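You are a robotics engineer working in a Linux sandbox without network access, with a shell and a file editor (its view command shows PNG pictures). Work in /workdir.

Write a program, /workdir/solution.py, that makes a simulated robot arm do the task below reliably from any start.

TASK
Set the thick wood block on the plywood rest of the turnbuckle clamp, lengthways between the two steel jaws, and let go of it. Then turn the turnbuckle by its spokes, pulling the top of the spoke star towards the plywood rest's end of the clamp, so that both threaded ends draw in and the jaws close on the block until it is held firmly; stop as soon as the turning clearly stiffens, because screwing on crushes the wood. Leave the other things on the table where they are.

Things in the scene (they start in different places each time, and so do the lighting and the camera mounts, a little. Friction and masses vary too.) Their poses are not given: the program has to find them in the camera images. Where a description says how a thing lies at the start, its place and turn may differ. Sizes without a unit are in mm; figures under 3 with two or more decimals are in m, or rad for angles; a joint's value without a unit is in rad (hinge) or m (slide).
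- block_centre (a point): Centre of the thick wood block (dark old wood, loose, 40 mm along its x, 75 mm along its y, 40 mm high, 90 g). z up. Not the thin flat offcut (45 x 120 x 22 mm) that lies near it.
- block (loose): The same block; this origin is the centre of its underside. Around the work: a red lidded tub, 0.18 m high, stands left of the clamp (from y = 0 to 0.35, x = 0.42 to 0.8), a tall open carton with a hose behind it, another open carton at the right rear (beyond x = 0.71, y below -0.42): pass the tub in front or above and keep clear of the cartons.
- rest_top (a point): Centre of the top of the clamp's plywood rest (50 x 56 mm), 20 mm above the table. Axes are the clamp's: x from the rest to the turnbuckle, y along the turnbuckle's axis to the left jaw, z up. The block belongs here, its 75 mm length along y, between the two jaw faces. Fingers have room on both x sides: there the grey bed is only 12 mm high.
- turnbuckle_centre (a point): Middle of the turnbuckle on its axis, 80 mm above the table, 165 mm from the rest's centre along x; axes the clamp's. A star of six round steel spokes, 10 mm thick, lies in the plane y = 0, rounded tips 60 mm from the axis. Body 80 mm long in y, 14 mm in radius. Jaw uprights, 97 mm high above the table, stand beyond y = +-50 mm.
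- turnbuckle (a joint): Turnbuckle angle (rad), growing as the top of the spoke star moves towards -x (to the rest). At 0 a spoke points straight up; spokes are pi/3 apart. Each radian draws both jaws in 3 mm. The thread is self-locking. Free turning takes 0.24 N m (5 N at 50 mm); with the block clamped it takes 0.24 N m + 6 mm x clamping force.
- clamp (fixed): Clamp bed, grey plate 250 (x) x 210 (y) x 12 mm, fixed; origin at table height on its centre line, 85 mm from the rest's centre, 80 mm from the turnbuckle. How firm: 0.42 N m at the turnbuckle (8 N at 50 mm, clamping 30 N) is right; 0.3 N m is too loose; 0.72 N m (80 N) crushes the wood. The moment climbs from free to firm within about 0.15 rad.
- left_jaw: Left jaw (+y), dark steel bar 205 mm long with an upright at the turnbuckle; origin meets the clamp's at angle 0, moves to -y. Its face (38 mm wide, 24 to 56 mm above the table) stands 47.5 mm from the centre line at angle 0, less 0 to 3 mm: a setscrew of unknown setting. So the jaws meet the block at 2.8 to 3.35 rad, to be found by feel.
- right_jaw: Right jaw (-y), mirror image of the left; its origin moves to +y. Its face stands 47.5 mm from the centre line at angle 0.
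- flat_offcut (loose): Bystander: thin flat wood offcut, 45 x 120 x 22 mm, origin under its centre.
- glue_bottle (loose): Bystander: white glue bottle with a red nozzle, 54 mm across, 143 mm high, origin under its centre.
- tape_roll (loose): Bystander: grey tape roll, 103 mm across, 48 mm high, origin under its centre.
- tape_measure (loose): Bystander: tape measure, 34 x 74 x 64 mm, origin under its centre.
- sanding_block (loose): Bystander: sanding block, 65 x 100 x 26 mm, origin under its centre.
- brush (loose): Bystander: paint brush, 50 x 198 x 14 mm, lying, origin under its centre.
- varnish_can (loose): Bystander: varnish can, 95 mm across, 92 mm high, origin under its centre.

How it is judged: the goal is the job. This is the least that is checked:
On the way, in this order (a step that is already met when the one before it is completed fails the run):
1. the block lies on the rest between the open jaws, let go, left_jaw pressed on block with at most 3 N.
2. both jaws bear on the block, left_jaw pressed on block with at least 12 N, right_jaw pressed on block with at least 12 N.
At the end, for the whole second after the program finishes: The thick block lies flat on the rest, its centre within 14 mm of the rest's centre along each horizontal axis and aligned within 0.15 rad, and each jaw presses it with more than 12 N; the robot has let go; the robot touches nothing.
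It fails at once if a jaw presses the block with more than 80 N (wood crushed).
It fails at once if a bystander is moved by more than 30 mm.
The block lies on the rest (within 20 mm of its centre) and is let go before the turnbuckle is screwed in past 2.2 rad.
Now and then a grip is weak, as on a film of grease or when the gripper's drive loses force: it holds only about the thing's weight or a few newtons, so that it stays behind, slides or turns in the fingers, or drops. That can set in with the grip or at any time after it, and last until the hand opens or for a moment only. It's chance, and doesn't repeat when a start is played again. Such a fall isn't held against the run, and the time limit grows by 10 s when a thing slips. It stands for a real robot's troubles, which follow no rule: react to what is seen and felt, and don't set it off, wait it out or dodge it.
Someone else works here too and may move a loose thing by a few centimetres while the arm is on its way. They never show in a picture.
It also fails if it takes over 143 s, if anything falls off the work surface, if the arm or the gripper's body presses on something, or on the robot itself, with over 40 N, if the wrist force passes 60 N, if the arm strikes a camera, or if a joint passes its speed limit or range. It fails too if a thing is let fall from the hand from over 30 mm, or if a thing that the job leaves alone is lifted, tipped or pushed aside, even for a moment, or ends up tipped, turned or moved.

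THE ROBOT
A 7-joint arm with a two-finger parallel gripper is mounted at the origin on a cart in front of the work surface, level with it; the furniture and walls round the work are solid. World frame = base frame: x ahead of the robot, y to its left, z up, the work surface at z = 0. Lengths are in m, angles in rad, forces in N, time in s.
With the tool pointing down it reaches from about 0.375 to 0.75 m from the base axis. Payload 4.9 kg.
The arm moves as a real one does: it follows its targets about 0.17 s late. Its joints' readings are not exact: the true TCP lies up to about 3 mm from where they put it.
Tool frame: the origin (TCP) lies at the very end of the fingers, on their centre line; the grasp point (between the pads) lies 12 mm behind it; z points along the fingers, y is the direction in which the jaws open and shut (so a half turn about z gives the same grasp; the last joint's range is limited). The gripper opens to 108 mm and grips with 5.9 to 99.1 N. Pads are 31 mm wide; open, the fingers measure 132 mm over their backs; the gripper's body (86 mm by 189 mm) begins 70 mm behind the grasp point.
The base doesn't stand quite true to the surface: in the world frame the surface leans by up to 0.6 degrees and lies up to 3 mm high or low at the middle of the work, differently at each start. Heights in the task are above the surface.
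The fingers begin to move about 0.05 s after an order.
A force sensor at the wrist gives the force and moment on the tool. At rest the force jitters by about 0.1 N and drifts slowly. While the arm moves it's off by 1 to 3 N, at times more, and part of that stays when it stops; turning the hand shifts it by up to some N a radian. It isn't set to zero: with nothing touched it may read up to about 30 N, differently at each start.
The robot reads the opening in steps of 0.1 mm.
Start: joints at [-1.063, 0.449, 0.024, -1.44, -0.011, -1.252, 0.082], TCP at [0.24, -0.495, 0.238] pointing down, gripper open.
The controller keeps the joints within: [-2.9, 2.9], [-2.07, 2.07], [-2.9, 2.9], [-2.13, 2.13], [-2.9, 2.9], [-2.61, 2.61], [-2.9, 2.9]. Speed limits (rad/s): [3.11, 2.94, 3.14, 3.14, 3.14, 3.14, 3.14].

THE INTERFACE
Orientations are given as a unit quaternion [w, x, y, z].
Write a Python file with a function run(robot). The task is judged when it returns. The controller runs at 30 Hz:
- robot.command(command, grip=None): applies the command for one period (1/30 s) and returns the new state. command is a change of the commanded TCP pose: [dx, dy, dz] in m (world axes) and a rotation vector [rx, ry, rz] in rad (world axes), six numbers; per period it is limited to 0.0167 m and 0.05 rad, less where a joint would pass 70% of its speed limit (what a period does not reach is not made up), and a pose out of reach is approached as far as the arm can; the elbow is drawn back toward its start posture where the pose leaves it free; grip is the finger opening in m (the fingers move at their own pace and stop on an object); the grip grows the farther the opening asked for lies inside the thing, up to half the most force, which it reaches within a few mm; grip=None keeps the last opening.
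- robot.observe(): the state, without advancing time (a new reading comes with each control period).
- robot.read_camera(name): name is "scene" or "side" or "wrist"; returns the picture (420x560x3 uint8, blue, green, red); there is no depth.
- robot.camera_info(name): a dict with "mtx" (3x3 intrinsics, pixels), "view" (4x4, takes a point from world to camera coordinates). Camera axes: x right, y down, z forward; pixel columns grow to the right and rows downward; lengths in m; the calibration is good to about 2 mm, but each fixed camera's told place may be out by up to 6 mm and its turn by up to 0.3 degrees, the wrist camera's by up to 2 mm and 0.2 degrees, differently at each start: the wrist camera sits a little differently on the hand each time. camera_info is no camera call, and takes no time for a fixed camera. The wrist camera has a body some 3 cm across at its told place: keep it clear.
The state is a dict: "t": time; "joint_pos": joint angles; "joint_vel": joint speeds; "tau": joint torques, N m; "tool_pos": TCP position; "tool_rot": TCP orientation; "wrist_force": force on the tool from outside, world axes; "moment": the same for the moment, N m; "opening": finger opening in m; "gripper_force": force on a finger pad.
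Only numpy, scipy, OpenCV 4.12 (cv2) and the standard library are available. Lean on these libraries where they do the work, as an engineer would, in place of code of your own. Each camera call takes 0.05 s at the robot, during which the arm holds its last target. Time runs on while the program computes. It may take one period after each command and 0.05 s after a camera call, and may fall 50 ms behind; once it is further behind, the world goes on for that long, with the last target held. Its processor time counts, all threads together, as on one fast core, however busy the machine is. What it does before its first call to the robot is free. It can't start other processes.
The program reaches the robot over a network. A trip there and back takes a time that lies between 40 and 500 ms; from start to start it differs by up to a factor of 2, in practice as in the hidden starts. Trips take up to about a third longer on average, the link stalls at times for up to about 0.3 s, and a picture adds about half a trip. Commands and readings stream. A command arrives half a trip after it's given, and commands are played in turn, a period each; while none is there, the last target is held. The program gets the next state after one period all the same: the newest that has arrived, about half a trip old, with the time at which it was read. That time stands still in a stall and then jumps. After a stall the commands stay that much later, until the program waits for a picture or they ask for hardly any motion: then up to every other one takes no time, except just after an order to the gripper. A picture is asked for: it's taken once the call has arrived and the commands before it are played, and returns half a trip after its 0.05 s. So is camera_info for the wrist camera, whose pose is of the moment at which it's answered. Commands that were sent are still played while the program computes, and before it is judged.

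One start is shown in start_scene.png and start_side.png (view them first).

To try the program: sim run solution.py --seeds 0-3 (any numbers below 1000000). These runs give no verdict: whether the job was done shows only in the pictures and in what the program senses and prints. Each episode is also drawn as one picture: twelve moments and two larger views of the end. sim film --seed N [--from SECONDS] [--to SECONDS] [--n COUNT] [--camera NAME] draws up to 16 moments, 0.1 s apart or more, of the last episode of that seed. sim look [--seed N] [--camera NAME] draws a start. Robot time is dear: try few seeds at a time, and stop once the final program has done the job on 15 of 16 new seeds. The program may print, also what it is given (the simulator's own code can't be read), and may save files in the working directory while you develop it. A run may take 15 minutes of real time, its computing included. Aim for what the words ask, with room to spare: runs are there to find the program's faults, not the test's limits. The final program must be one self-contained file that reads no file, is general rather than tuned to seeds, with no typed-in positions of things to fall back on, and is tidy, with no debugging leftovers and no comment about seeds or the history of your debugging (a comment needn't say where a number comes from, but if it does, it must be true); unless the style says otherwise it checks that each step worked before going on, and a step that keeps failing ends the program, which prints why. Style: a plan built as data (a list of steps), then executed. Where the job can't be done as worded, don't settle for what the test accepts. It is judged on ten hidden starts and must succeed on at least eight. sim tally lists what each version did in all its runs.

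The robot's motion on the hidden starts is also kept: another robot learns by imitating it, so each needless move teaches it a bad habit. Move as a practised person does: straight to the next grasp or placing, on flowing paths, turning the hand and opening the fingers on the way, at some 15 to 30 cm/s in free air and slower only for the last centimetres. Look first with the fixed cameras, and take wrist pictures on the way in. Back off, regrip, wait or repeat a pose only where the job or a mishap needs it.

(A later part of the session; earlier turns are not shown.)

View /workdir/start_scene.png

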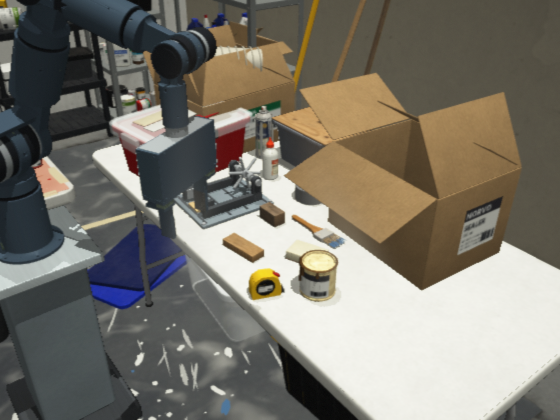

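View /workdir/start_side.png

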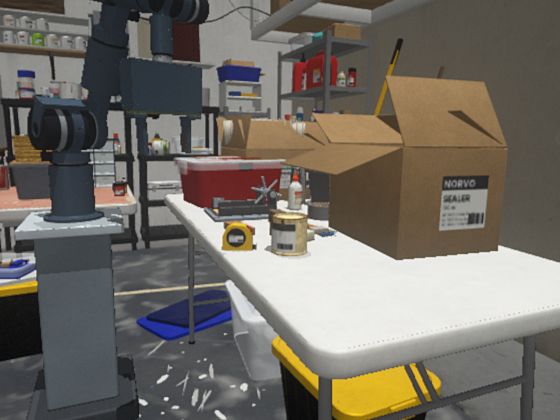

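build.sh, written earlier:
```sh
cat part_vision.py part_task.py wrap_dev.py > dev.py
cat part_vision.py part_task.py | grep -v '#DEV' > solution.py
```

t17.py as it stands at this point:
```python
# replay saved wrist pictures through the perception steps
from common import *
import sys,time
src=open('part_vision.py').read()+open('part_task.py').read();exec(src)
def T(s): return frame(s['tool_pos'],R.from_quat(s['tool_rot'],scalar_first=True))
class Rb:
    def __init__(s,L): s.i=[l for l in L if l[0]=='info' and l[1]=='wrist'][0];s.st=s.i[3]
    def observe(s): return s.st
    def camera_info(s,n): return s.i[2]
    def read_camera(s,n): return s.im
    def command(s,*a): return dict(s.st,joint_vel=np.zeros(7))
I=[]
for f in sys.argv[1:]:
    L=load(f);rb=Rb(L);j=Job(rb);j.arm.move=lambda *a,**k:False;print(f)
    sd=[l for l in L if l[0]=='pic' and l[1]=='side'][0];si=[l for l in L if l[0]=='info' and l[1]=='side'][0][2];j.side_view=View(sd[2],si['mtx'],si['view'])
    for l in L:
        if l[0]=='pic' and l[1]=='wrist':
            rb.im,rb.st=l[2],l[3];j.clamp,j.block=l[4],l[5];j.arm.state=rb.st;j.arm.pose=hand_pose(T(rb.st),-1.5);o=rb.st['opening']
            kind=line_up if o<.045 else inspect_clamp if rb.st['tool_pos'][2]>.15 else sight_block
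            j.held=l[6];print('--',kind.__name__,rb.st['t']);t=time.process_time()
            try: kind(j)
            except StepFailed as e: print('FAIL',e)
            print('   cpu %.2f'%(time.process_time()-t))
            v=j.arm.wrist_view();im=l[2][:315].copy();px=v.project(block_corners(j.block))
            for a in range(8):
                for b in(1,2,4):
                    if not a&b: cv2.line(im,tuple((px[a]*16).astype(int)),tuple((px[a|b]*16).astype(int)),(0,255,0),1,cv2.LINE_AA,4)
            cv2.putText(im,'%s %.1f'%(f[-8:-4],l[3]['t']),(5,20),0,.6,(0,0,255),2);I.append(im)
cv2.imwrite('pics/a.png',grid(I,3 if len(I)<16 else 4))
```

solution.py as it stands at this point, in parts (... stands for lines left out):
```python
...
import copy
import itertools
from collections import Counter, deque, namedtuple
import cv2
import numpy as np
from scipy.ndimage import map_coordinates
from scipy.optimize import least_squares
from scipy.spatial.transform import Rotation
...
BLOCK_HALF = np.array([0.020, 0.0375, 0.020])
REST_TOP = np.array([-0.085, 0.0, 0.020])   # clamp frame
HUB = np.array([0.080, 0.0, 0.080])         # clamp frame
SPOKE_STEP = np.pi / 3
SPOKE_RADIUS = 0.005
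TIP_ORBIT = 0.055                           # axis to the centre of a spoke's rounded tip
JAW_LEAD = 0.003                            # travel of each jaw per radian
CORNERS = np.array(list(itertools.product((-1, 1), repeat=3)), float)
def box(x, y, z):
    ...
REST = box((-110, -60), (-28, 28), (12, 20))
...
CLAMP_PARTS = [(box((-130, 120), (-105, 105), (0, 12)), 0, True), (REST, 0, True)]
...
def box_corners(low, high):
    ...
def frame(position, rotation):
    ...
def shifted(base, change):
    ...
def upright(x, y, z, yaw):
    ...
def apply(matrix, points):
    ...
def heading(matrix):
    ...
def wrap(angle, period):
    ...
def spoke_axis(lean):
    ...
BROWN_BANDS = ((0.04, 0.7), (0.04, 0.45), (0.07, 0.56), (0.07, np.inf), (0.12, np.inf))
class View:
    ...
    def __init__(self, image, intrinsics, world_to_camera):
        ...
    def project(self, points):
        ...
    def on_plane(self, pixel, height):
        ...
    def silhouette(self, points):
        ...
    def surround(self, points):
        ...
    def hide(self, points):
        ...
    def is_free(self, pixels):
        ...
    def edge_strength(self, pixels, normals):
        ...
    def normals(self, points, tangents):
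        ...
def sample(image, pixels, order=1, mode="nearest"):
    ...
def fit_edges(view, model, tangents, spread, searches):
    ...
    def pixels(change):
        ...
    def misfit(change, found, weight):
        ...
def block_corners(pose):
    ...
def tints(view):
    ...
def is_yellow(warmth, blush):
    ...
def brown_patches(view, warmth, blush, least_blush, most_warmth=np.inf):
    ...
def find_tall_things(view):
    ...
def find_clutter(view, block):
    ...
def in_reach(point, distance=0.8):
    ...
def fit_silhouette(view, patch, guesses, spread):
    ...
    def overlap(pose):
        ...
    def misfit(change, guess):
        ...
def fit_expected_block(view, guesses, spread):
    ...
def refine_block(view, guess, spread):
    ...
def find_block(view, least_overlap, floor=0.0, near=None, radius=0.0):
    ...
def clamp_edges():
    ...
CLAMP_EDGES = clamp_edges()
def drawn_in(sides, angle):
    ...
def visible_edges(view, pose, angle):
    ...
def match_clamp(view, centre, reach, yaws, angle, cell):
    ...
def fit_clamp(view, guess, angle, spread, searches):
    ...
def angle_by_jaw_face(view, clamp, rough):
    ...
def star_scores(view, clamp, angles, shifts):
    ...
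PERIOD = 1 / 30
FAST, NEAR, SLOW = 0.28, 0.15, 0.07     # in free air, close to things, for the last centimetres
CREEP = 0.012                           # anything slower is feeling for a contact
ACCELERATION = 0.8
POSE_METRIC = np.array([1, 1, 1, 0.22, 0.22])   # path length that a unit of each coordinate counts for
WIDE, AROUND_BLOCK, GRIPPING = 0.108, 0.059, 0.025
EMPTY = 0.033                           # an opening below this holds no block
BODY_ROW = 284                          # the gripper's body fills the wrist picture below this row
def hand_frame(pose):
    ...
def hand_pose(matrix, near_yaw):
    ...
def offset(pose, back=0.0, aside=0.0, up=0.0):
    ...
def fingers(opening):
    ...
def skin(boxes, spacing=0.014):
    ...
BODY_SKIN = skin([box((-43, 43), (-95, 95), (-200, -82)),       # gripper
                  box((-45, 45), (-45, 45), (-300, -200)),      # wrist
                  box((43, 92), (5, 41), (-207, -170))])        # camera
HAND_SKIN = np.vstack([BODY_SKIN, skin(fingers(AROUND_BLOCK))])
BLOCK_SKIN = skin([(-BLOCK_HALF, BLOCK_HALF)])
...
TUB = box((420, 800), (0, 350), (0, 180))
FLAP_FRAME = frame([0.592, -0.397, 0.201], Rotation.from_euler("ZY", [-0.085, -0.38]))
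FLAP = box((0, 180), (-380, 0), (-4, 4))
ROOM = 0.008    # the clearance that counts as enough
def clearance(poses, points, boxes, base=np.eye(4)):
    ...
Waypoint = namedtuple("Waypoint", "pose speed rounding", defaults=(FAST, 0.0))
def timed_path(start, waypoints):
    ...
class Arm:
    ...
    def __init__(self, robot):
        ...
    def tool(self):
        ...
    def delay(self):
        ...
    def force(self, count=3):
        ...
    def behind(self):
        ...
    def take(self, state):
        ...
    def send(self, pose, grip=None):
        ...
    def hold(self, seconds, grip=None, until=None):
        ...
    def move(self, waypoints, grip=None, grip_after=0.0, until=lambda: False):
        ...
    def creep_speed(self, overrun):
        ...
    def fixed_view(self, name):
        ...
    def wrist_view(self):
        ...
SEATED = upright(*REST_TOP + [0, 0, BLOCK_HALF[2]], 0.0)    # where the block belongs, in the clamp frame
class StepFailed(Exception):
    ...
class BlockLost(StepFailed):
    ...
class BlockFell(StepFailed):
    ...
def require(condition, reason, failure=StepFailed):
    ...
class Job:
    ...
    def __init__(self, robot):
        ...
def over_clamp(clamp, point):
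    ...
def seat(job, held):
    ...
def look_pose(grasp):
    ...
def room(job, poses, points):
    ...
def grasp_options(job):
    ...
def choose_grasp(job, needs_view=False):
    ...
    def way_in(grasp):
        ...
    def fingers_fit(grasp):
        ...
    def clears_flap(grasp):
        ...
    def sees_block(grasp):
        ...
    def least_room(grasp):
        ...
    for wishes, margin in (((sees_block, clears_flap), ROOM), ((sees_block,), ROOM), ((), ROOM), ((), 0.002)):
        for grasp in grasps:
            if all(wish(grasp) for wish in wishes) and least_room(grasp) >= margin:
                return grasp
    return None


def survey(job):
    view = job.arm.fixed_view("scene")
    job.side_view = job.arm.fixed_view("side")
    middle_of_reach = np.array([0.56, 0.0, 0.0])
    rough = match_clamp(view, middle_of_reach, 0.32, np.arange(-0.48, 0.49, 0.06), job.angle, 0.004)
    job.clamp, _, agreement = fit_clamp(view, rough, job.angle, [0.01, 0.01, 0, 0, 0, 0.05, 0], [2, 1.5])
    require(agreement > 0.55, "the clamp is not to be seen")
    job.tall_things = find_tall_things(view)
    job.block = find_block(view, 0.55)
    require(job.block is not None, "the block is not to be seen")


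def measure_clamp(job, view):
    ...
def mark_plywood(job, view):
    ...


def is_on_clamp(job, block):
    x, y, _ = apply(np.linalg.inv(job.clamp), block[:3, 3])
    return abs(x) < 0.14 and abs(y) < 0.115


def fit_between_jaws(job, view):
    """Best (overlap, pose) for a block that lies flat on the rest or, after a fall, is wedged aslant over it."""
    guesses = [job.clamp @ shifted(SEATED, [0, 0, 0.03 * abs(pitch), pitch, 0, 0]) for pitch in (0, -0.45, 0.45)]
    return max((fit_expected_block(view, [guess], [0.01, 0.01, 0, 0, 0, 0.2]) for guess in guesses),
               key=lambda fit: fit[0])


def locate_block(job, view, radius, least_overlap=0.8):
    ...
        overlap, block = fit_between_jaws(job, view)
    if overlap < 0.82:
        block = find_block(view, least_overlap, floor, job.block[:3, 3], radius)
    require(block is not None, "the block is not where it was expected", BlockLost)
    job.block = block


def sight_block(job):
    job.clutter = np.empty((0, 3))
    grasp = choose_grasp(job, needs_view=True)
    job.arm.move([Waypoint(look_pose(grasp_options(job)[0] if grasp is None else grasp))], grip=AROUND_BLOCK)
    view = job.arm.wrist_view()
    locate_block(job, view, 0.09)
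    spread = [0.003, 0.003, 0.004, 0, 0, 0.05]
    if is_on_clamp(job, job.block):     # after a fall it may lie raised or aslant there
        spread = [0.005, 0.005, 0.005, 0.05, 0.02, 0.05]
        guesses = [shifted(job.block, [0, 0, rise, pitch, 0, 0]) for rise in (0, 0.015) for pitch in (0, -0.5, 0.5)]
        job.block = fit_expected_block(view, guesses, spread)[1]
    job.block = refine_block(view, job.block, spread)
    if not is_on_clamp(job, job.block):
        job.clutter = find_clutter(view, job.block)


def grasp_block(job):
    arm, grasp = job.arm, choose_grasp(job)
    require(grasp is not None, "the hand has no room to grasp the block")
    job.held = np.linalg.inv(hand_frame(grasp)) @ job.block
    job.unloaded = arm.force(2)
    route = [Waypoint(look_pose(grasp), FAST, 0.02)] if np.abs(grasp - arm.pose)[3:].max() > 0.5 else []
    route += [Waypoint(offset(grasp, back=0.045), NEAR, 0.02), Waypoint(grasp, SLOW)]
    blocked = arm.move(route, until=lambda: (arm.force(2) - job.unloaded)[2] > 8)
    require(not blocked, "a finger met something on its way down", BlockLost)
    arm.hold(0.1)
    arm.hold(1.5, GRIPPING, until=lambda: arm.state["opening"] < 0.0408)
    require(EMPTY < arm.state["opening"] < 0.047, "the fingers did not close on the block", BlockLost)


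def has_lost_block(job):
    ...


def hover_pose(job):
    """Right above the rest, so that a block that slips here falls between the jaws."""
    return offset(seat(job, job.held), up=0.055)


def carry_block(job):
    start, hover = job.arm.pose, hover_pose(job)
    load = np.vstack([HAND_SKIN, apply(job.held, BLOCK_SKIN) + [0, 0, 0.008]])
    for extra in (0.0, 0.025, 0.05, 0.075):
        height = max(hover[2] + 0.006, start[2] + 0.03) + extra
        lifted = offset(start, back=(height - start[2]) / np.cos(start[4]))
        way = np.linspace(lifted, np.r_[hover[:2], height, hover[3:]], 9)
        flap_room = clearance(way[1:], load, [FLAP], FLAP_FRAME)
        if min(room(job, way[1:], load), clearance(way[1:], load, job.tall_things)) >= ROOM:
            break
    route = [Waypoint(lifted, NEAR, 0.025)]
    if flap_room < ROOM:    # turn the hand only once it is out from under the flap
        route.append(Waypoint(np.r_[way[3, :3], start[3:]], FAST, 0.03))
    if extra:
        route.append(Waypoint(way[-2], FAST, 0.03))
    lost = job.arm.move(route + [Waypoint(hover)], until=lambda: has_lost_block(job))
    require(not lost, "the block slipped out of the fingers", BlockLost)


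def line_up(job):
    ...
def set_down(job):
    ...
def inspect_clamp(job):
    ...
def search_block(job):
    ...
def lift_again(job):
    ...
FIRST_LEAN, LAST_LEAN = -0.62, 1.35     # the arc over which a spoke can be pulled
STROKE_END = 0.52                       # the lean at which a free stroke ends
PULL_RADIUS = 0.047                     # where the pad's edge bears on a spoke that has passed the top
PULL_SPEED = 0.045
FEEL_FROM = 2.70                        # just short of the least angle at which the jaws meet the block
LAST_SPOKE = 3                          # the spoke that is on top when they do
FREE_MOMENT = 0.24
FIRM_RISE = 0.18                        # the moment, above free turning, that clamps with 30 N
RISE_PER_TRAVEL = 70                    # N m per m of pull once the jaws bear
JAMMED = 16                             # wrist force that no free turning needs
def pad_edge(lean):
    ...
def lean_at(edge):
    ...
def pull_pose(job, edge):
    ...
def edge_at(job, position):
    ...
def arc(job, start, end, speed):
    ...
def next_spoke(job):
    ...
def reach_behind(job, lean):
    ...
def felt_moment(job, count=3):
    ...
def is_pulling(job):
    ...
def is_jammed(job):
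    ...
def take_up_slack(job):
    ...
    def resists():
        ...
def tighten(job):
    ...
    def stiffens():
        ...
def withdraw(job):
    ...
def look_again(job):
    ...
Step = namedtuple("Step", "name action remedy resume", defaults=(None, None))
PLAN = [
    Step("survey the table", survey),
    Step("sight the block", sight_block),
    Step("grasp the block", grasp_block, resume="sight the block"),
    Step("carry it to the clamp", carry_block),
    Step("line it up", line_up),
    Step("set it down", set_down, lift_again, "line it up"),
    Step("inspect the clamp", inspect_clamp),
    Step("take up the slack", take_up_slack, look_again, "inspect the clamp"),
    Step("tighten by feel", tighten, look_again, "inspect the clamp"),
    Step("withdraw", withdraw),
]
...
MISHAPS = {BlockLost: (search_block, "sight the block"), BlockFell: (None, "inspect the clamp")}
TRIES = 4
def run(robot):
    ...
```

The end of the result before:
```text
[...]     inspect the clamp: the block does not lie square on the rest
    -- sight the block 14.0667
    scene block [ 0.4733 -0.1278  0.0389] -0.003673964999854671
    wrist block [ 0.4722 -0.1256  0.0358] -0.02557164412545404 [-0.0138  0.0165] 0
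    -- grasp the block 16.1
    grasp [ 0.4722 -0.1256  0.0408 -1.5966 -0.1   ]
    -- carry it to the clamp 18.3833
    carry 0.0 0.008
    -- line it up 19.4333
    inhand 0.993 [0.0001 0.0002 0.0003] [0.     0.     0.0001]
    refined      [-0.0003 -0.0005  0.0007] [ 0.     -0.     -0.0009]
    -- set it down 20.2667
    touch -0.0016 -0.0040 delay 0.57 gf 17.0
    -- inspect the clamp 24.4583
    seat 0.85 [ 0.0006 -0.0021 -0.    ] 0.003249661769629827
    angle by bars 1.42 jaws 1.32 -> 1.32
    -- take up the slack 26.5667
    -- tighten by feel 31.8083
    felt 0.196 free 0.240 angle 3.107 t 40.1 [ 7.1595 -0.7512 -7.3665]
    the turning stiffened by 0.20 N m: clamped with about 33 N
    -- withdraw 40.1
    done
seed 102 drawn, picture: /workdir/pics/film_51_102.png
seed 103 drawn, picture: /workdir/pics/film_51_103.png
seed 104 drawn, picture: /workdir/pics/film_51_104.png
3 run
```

```bash
cd /workdir && python3 t17.py data/r_22275_3888.pkl
```

View /workdir/pics/a.png

```text
data/r_22275_3888.pkl
-- sight_block 4.1667
scene block [ 0.4065 -0.4384  0.02  ] 0.9616665329550281
wrist block [ 0.4102 -0.445   0.0122] 0.8931222803588639 [0. 0.] 2
   cpu 0.44
-- line_up 9.6167
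clamp [ 0.5555 -0.2204 -0.006 ] 0.163 0.67 0.98
inhand 0.663 [-0.0044 -0.0031 -0.0033] [-0.     -0.     -0.0042]
turned 0.792 [-0.0022  0.0016 -0.0196] [-0.2552 -0.0009 -0.0058]
refined      [-0.0017  0.0033 -0.0237] [-0.2552 -0.0005 -0.0027]
   cpu 0.38
-- inspect_clamp 13.1083
clamp [ 0.556  -0.221  -0.0033] 0.166 0.50 0.86
seat 0.90 [-0.0179 -0.0035  0.    ] 0.10697268917691176
FAIL the block does not lie square on the rest
   cpu 0.34
-- inspect_clamp 14.6583
clamp [ 0.5555 -0.2207 -0.0034] 0.167 0.45 0.86
seat 0.90 [-0.0181 -0.0035  0.    ] 0.1109388288546064
FAIL the block does not lie square on the rest
   cpu 0.33
-- sight_block 16.5
scene block [ 0.4543 -0.2413  0.0365] 0.27744787935849624
wrist block [ 0.4512 -0.2387  0.0368] 0.276398770763907 [ 0.0008 -0.6011] 0
   cpu 0.23
-- line_up 20.9667
clamp [ 0.557  -0.2148 -0.0032] 0.166 0.10 0.89
inhand 0.978 [-0.0009  0.0042 -0.0032] [ 0.      0.     -0.0018]
refined      [-0.0017  0.0021 -0.0027] [ 0.     -0.     -0.0025]
   cpu 0.25
-- inspect_clamp 25.9583
clamp [ 0.5552 -0.2219 -0.0057] 0.166 0.48 0.96
seat 0.90 [0.0028 0.0032 0.0151] 0.024225965475028515
FAIL the block does not lie square on the rest
   cpu 0.32
-- inspect_clamp 27.3417
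clamp [ 0.5562 -0.2204 -0.0048] 0.167 0.40 0.94
seat 0.91 [0.0024 0.0033 0.0151] 0.020073541533281156
FAIL the block does not lie square on the rest
   cpu 0.32
-- sight_block 29.3917
scene block [ 0.474  -0.231   0.0497] 0.1874630214166424
wrist block [ 0.4721 -0.233   0.0466] 0.16414274445706328 [-0.0042  0.4767] 0
   cpu 0.24
-- line_up 33.5417
clamp [ 0.5544 -0.2239 -0.0064] 0.160 -0.17 0.87
inhand 0.985 [-0.0011  0.0013 -0.001 ] [ 0.    -0.     0.003]
refined      [-0.0008  0.0007 -0.002 ] [-0.     -0.      0.0045]
   cpu 0.24
-- inspect_clamp 40.75
clamp [ 0.5563 -0.218  -0.0051] 0.170 0.45 0.93
seat 0.86 [-0.0013 -0.001  -0.    ] -0.01058989409759736
angle by bars 0.45 jaws 0.25 -> 0.39
   cpu 0.36
```

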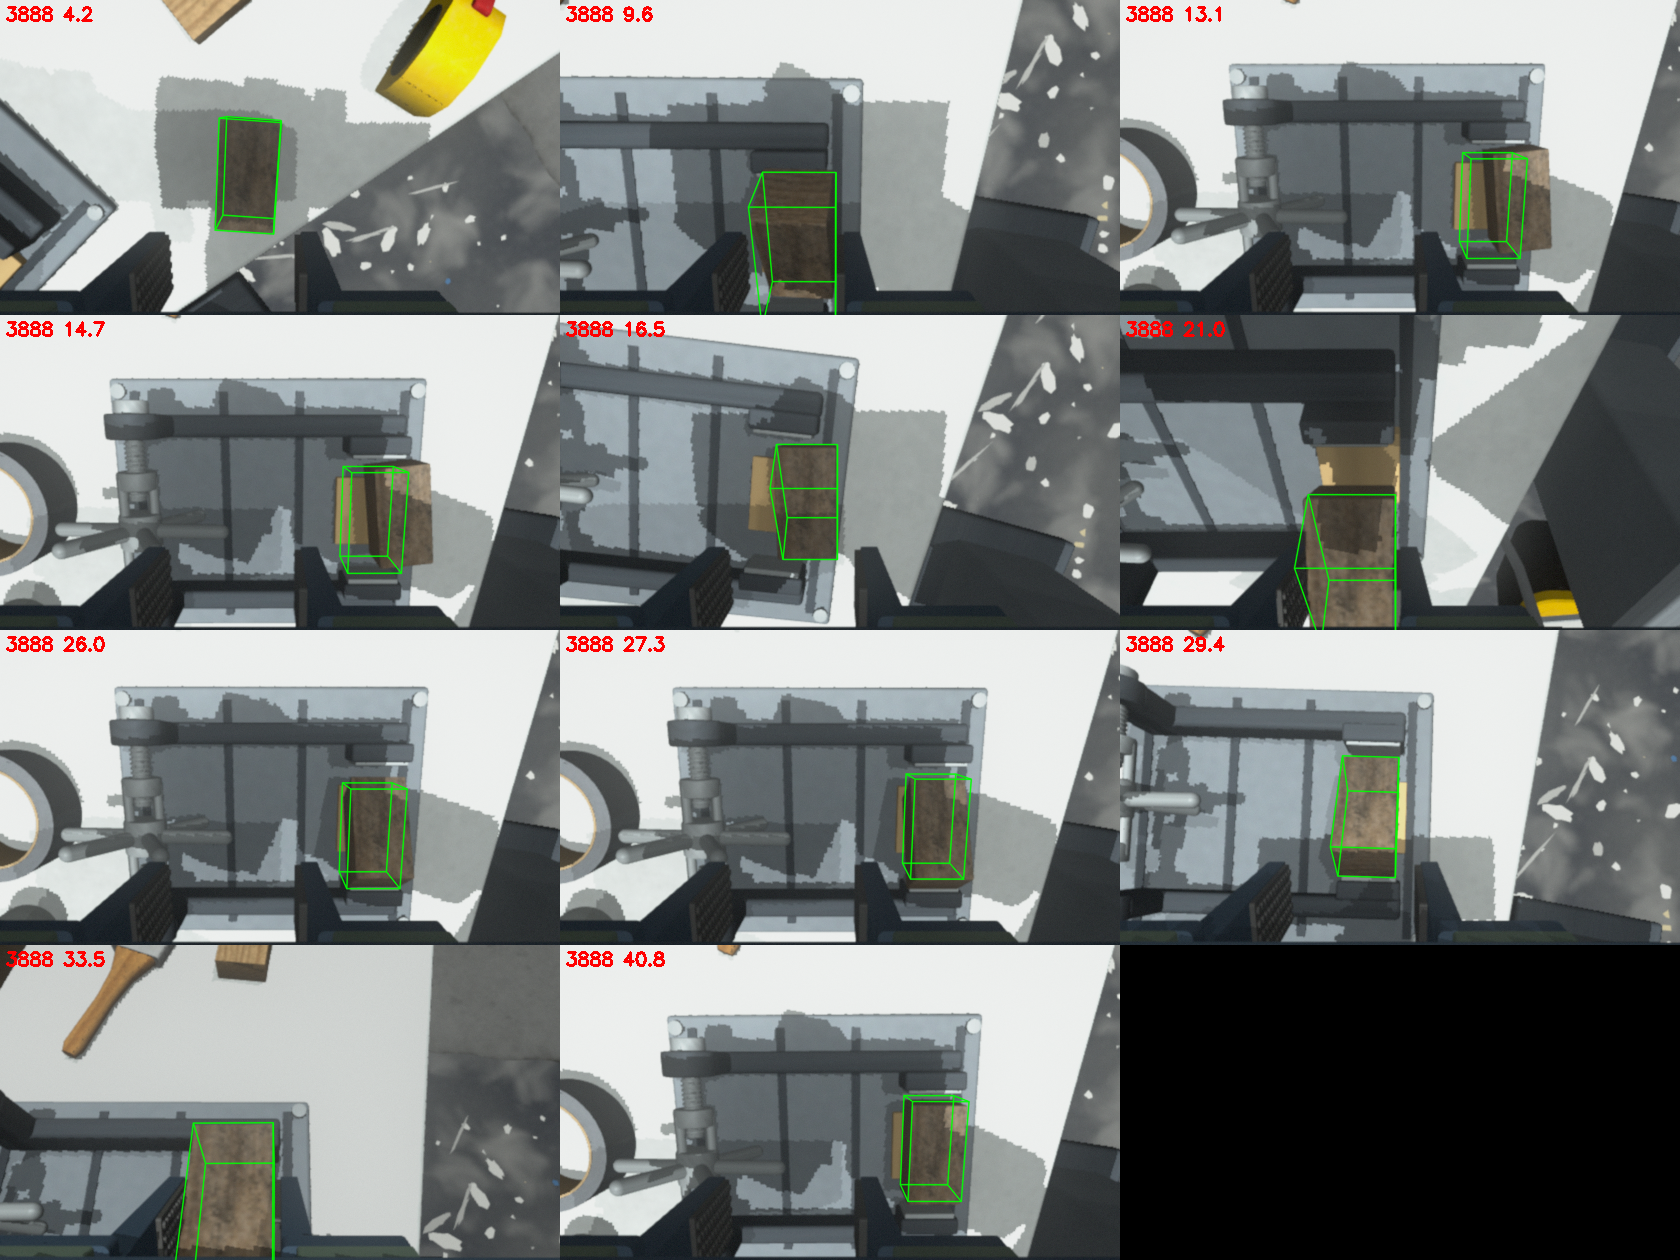

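```bash
cd /workdir && python3 - <<'E'
s=open('part_task.py').read()
def rep(a,b):
    global s
    assert s.count(a)==1,a
    s=s.replace(a,b)
rep('''    spread = [0.003, 0.003, 0.004, 0, 0, 0.05]
    if is_on_clamp(job, job.block):     # after a fall it may lie raised or aslant there
        spread = [0.005, 0.005, 0.005, 0.05, 0.02, 0.05]
        guesses = [shifted(job.block, [0, 0, rise, pitch, 0, 0]) for rise in (0, 0.015) for pitch in (0, -0.5, 0.5)]
        job.block = fit_expected_block(view, guesses, spread)[1]
    job.block = refine_block(view, job.block, spread)
''','''    spread = [0.003, 0.003, 0.004, 0, 0, 0.05]
    if is_on_clamp(job, job.block) and not is_over_rest(job, job.block):    # it may lie on a bar, or lean on one
        spread = [0.005, 0.005, 0.005, 0.05, 0.02, 0.05]
        guesses = [shifted(job.block, [0, 0, rise, pitch, 0, 0])
                   for rise, pitch in ((0, 0), (0.017, 0), (0.008, -0.5), (0.008, 0.5))]
        job.block = fit_expected_block(view, guesses, spread)[1]
    job.block = refine_block(view, job.block, spread)
''')
rep('''def fit_between_jaws(''','''def is_over_rest(job, block):
    return np.hypot(*(block[:3, 3] - apply(job.clamp, REST_TOP))[:2]) < 0.028


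def fit_between_jaws(''')
rep('''        flap_room = clearance(way[1:], load, [FLAP], FLAP_FRAME)
''','')
rep('''    if flap_room < ROOM:    # turn the hand only once it is out from under the flap
''','''    if clearance(way[1:], load, [FLAP], FLAP_FRAME) < ROOM:     # turn the hand only once it is out from under the flap
''')
rep("print('carry',extra,flap_room)","print('carry',extra)")
rep('''def carry_block(job):
''','''def carry_block(job):
    """Lift the block and take it over the rest, as low as the things in between allow."""
''')
rep('''def survey(job):
''','''def survey(job):
    """Find the clamp, the block and the tall bystanders with the fixed cameras."""
''')
rep('''def sight_block(job):
''','''def sight_block(job):
    """On the way in, see with the wrist camera just where the block lies now, and what lies beside it."""
''')
rep('''def grasp_block(job):
''','''def grasp_block(job):
    """Go down round the block and close the fingers across its width."""
''')
open('part_task.py','w').write(s)
E
sh build.sh; python3 t17.py data/r_22275* data/r_22023_3736.pkl | grep -e 'wrist block' -e FAIL -e r_2 -e seat; awk 'length>120' solution.py; grep -n -i -e DEV -e seed -e print solution.py; python3 -m pyflakes solution.py 2>&1 | head; python3 - <<'E'
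import ast,re
src=open('/workdir/solution.py').read();t=ast.parse(src)
names=[n.name for n in ast.walk(t) if isinstance(n,(ast.FunctionDef,ast.ClassDef))]+[n.id for n in ast.walk(t) if isinstance(n,ast.Name) and isinstance(n.ctx,ast.Store)]+[a.name for n in ast.walk(t) if isinstance(n,(ast.Import,ast.ImportFrom)) for a in n.names]
print([n for n in set(names) if len(re.findall(r'\b'+n+r'\b',src))<2]); print(len(src.splitlines()))
E
```

```text
data/r_22275_3886.pkl
wrist block [ 0.5113 -0.3304  0.0126] 1.7766479784504028 [0. 0.] 3
FAIL the block in the hand cannot be made out
FAIL the block slipped out of the fingers
seat 0.88 [0.0076 0.0008 0.    ] -0.18198382217614473
FAIL the block does not lie square on the rest
seat 0.89 [0.0078 0.0011 0.    ] -0.1754258035174148
FAIL the block does not lie square on the rest
wrist block [ 0.4913 -0.1168  0.0362] -0.2797973373054229 [ 0.002  -0.0002] 0
seat 0.87 [0.0015 0.0022 0.    ] 0.00742511826501839
data/r_22275_3887.pkl
wrist block [ 0.4252 -0.4489  0.0149] 1.0775141563048696 [0. 0.] 0
seat 0.84 [0.007  0.0008 0.    ] 0.1416977900669172
FAIL the block does not lie square on the rest
seat 0.84 [0.0051 0.0006 0.    ] 0.08751491906022367
wrist block [ 0.4721 -0.1261  0.0371] -0.03401157049169846 [ 0.0015 -0.0006] 0
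seat 0.86 [ 0.0006 -0.0021 -0.    ] 0.003322279464672475
data/r_22275_3888.pkl
wrist block [ 0.4102 -0.445   0.0122] 0.8931222803588639 [0. 0.] 2
seat 0.90 [-0.0179 -0.0035  0.    ] 0.10697268917691176
FAIL the block does not lie square on the rest
seat 0.90 [-0.0181 -0.0035  0.    ] 0.1109388288546064
FAIL the block does not lie square on the rest
wrist block [ 0.4523 -0.2416  0.0353] 0.2821639980526595 [ 0.0013 -0.0001] 0
seat 0.90 [0.0028 0.0032 0.0151] 0.024225965475028515
FAIL the block does not lie square on the rest
seat 0.91 [0.0024 0.0033 0.0151] 0.020073541533281156
FAIL the block does not lie square on the rest
wrist block [ 0.472  -0.2328  0.0473] 0.1617001491867007 [-0.0002  0.4345] 0
seat 0.86 [-0.0013 -0.001  -0.    ] -0.01058989409759736
data/r_22023_3736.pkl
wrist block [ 0.5113 -0.3305  0.0129] 1.7762625635430787 [0. 0.] 3
FAIL the block in the hand cannot be made out
FAIL the block slipped out of the fingers
wrist block [ 0.4792 -0.121   0.0494] -0.06412408268698026 [0.0087 0.4356] 0
wrist block [ 0.4781 -0.1223  0.0519] -0.07508748382427936 [0.0034 0.4356] 0
wrist block [ 0.4784 -0.1223  0.0527] -0.07404309677733598 [0.0039 0.4356] 0
wrist block [ 0.4794 -0.1231  0.0505] -0.05820214578807888 [0.0116 0.4355] 0
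wrist block [ 0.4795 -0.1214  0.0513] -0.0550750226917596 [0.0131 0.4355] 0
wrist block [ 0.4802 -0.1208  0.0468] -0.0558814162225746 [0.0127 0.4355] 0
wrist block [ 0.48   -0.1212  0.0473] -0.051490807632497956 [0.0148 0.4354] 0
wrist block [ 0.4802 -0.1213  0.0471] -0.05224438638894604 [0.0144 0.4354] 0
wrist block [ 0.4801 -0.1212  0.0471] -0.053977821616094504 [0.0136 0.4354] 0
wrist block [ 0.4803 -0.1212  0.0472] -0.054059834005852875 [0.0136 0.4354] 0
1024:            print(f"the turning stiffened by {rise:.2f} N m: clamped with about {rise / 0.006:.0f} N")
1080:            print(f"{step.name}: {failure}")
1083:                print(f"giving up: '{step.name}' failed {TRIES} times")
1087:    print("done")
['numpy']
1087
```

```bash
cd /workdir && sim run solution.py --seeds 200-203 2>&1 | cut -c1-260 | grep -v printed
```

```text
seed 200: ran (38.99 s, 0.82 s of it while the program computed)
  peaks (forces smoothed over 0.04 s; joint_speed as a share of its limit): {'wrist_N': 22.29, 'joint_speed': 0.35}
    the turning stiffened by 0.18 N m: clamped with about 30 N
    done
seed 201: ran (34.15 s, 0.78 s of it while the program computed)
  peaks (forces smoothed over 0.04 s; joint_speed as a share of its limit): {'wrist_N': 20.26, 'joint_speed': 0.3}
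    the turning stiffened by 0.17 N m: clamped with about 29 N
    done
seed 202: ran (38.69 s, 1.01 s of it while the program computed)
  peaks (forces smoothed over 0.04 s; joint_speed as a share of its limit): {'wrist_N': 15.86, 'joint_speed': 0.35}
    carry it to the clamp: the block slipped out of the fingers
    the turning stiffened by 0.22 N m: clamped with about 37 N
    done
seed 203: ran (37.19 s, 0.88 s of it while the program computed)
  peaks (forces smoothed over 0.04 s; joint_speed as a share of its limit): {'wrist_N': 24.6, 'joint_speed': 0.34}; upsets: ['block was moved 23 mm at 3.8 s']
    the turning stiffened by 0.21 N m: clamped with about 36 N
    done
seed 200 drawn, picture: /workdir/pics/film_55_200.png
seed 201 drawn, picture: /workdir/pics/film_55_201.png
seed 202 drawn, picture: /workdir/pics/film_55_202.png
seed 203 drawn, picture: /workdir/pics/film_55_203.png
4 run
```

```bash
cd /workdir && sim run solution.py --seeds 204-207 2>&1 | cut -c1-260 | grep -v printed; sim tally | tail -2
```

View /workdir/pics/film_55_202.png

```text
seed 204: ran (38.27 s, 0.95 s of it while the program computed)
  peaks (forces smoothed over 0.04 s; joint_speed as a share of its limit): {'wrist_N': 30.06, 'joint_speed': 0.38}
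    carry it to the clamp: the block slipped out of the fingers
    the turning stiffened by 0.20 N m: clamped with about 33 N
    done
seed 205: ran (31.97 s, 0.84 s of it while the program computed)
  peaks (forces smoothed over 0.04 s; joint_speed as a share of its limit): {'wrist_N': 24.44, 'joint_speed': 0.4}; upsets: ['block was moved 21 mm at 3.7 s']
    the turning stiffened by 0.23 N m: clamped with about 39 N
    done
seed 206: ran (35.45 s, 0.9 s of it while the program computed)
  peaks (forces smoothed over 0.04 s; joint_speed as a share of its limit): {'wrist_N': 23.09, 'joint_speed': 0.34}; upsets: ['block was moved 22 mm at 4.5 s']
    the turning stiffened by 0.23 N m: clamped with about 39 N
    done
seed 207: ran (31.64 s, 0.95 s of it while the program computed)
  peaks (forces smoothed over 0.04 s; joint_speed as a share of its limit): {'wrist_N': 21.76, 'joint_speed': 0.27}; upsets: ['block was moved 16 mm at 3.0 s']
    the turning stiffened by 0.17 N m: clamped with about 28 N
    done
seed 204 drawn, picture: /workdir/pics/film_59_204.png
seed 205 drawn, picture: /workdir/pics/film_59_205.png
seed 206 drawn, picture: /workdir/pics/film_59_206.png
seed 207 drawn, picture: /workdir/pics/film_59_207.png
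4 run
version 15, drop.py: 3 runs, on seeds 102-104; peak wrist force 39 N, highest fall 17 mm, largest shift of a thing to be left alone 7 mm
version 16, solution.py as it stands: 8 runs, on seeds 200-207; peak wrist force 30 N, highest fall 0 mm, largest shift of a thing to be left alone 4 mm
```

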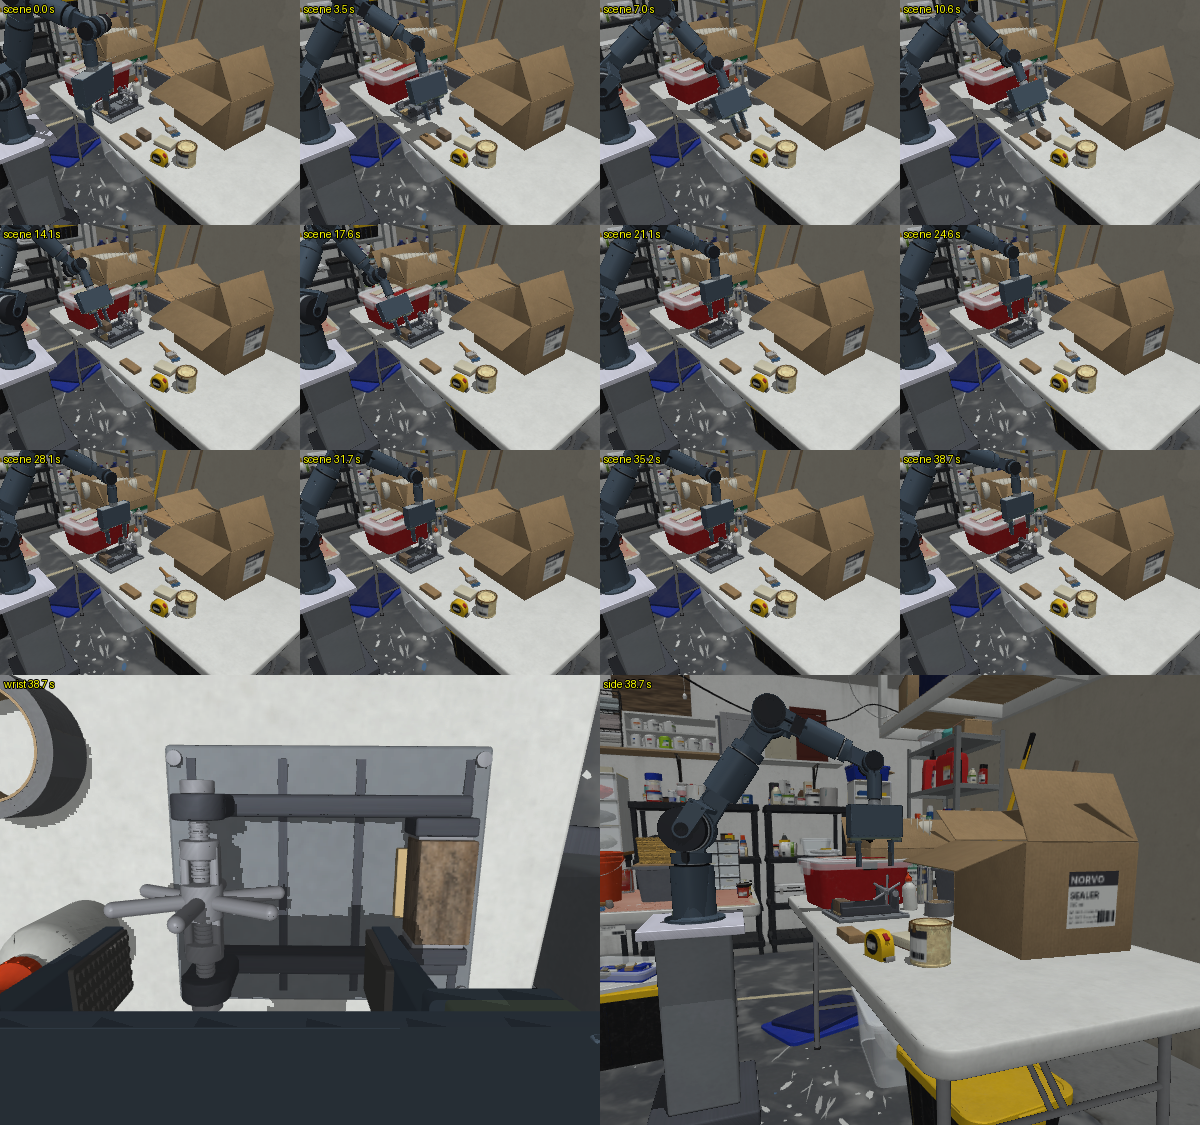

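```bash
cd /workdir && sim run solution.py --seeds 208-211 2>&1 | cut -c1-260 | grep -v printed
```

```text
seed 208: ran (28.99 s, 1.02 s of it while the program computed)
  peaks (forces smoothed over 0.04 s; joint_speed as a share of its limit): {'wrist_N': 39.67, 'joint_speed': 0.23}
    the turning stiffened by 0.21 N m: clamped with about 34 N
    done
seed 209: ran (36.56 s, 1.41 s of it while the program computed)
  peaks (forces smoothed over 0.04 s; joint_speed as a share of its limit): {'wrist_N': 29.2, 'joint_speed': 0.25}
    carry it to the clamp: the block slipped out of the fingers
    the turning stiffened by 0.25 N m: clamped with about 41 N
    done
seed 210: ran (29.34 s, 0.9 s of it while the program computed)
  peaks (forces smoothed over 0.04 s; joint_speed as a share of its limit): {'wrist_N': 32.82, 'joint_speed': 0.28}; upsets: ['block was moved 23 mm at 3.0 s']
    the turning stiffened by 0.22 N m: clamped with about 37 N
    done
seed 211: ran (37.58 s, 0.85 s of it while the program computed)
  peaks (forces smoothed over 0.04 s; joint_speed as a share of its limit): {'wrist_N': 18.79, 'joint_speed': 0.37}; upsets: ['block was moved 22 mm at 3.4 s']
    the turning stiffened by 0.16 N m: clamped with about 27 N
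    done
seed 208 drawn, picture: /workdir/pics/film_63_208.png
seed 209 drawn, picture: /workdir/pics/film_63_209.png
seed 210 drawn, picture: /workdir/pics/film_63_210.png
seed 211 drawn, picture: /workdir/pics/film_63_211.png
4 run
```

```bash
cd /workdir && sim run solution.py --seeds 212-215 2>&1 | cut -c1-260 | grep -v printed; sim tally | tail -1; python3 - <<'E'
import cv2,glob,numpy as np
I=[]
for s in range(200,216):
    f=sorted(glob.glob(f'pics/film_*_{s}.png'))[-1];im=cv2.imread(f)[675:1010,100:560].copy()
    cv2.putText(im,str(s),(5,30),0,1,(0,0,255),2);I.append(im)
cv2.imwrite('pics/a.png',np.vstack([np.hstack(I[k:k+4]) for k in range(0,16,4)]))
E
```

View /workdir/pics/a.png

View /workdir/pics/film_63_208.png

```text
seed 212: ran (41.03 s, 1.14 s of it while the program computed)
  peaks (forces smoothed over 0.04 s; joint_speed as a share of its limit): {'wrist_N': 20.97, 'joint_speed': 0.46}
    the turning stiffened by 0.17 N m: clamped with about 28 N
    done
seed 213: ran (34.49 s, 0.85 s of it while the program computed)
  peaks (forces smoothed over 0.04 s; joint_speed as a share of its limit): {'wrist_N': 16.5, 'joint_speed': 0.32}
    the turning stiffened by 0.17 N m: clamped with about 29 N
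    done
seed 214: ran (36.84 s, 1.38 s of it while the program computed)
  peaks (forces smoothed over 0.04 s; joint_speed as a share of its limit): {'wrist_N': 28.41, 'joint_speed': 0.26}; upsets: ['block was moved 24 mm at 4.0 s']
    the turning stiffened by 0.18 N m: clamped with about 30 N
    done
seed 215: ran (41.68 s, 1.72 s of it while the program computed)
  peaks (forces smoothed over 0.04 s; joint_speed as a share of its limit): {'wrist_N': 21.0, 'joint_speed': 0.39}; upsets: ['block was moved 25 mm at 4.2 s']
    the turning stiffened by 0.17 N m: clamped with about 28 N
    done
seed 212 drawn, picture: /workdir/pics/film_67_212.png
seed 213 drawn, picture: /workdir/pics/film_67_213.png
seed 214 drawn, picture: /workdir/pics/film_67_214.png
seed 215 drawn, picture: /workdir/pics/film_67_215.png
4 run
version 16, solution.py as it stands: 16 runs, on seeds 200-215; peak wrist force 40 N, highest fall 0 mm, largest shift of a thing to be left alone 6 mm
```

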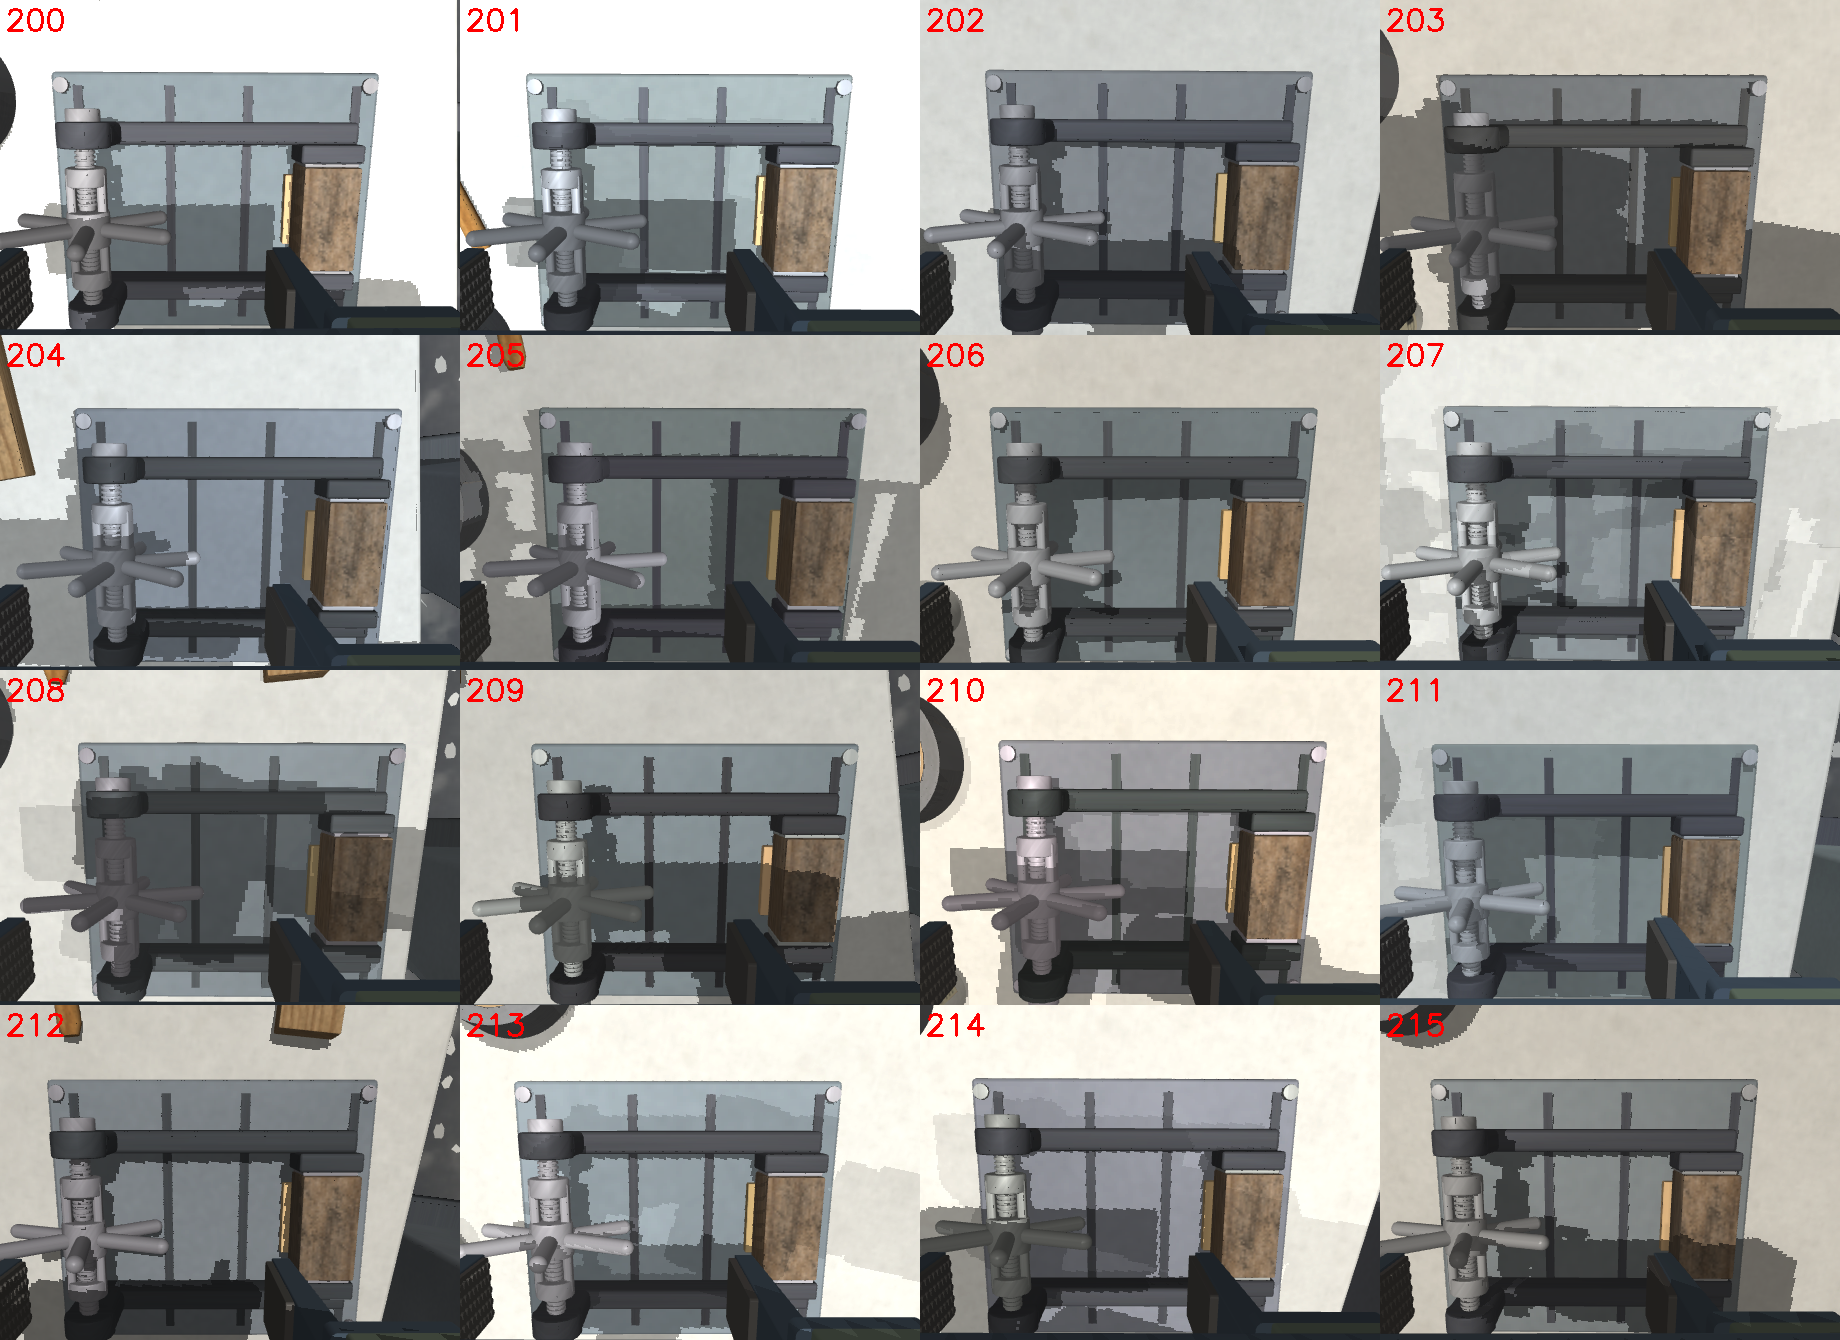

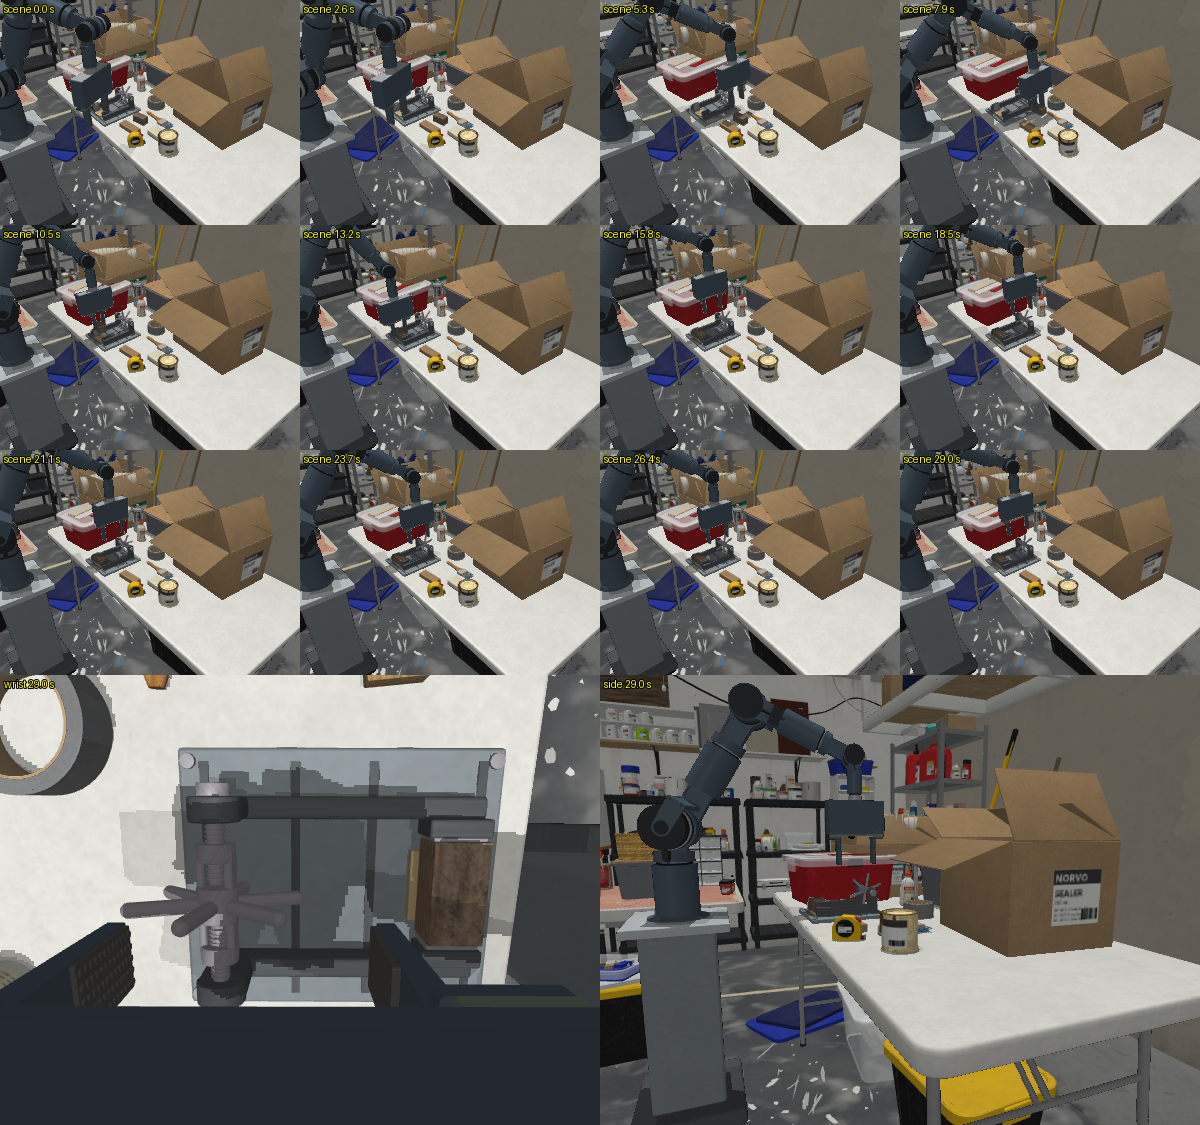

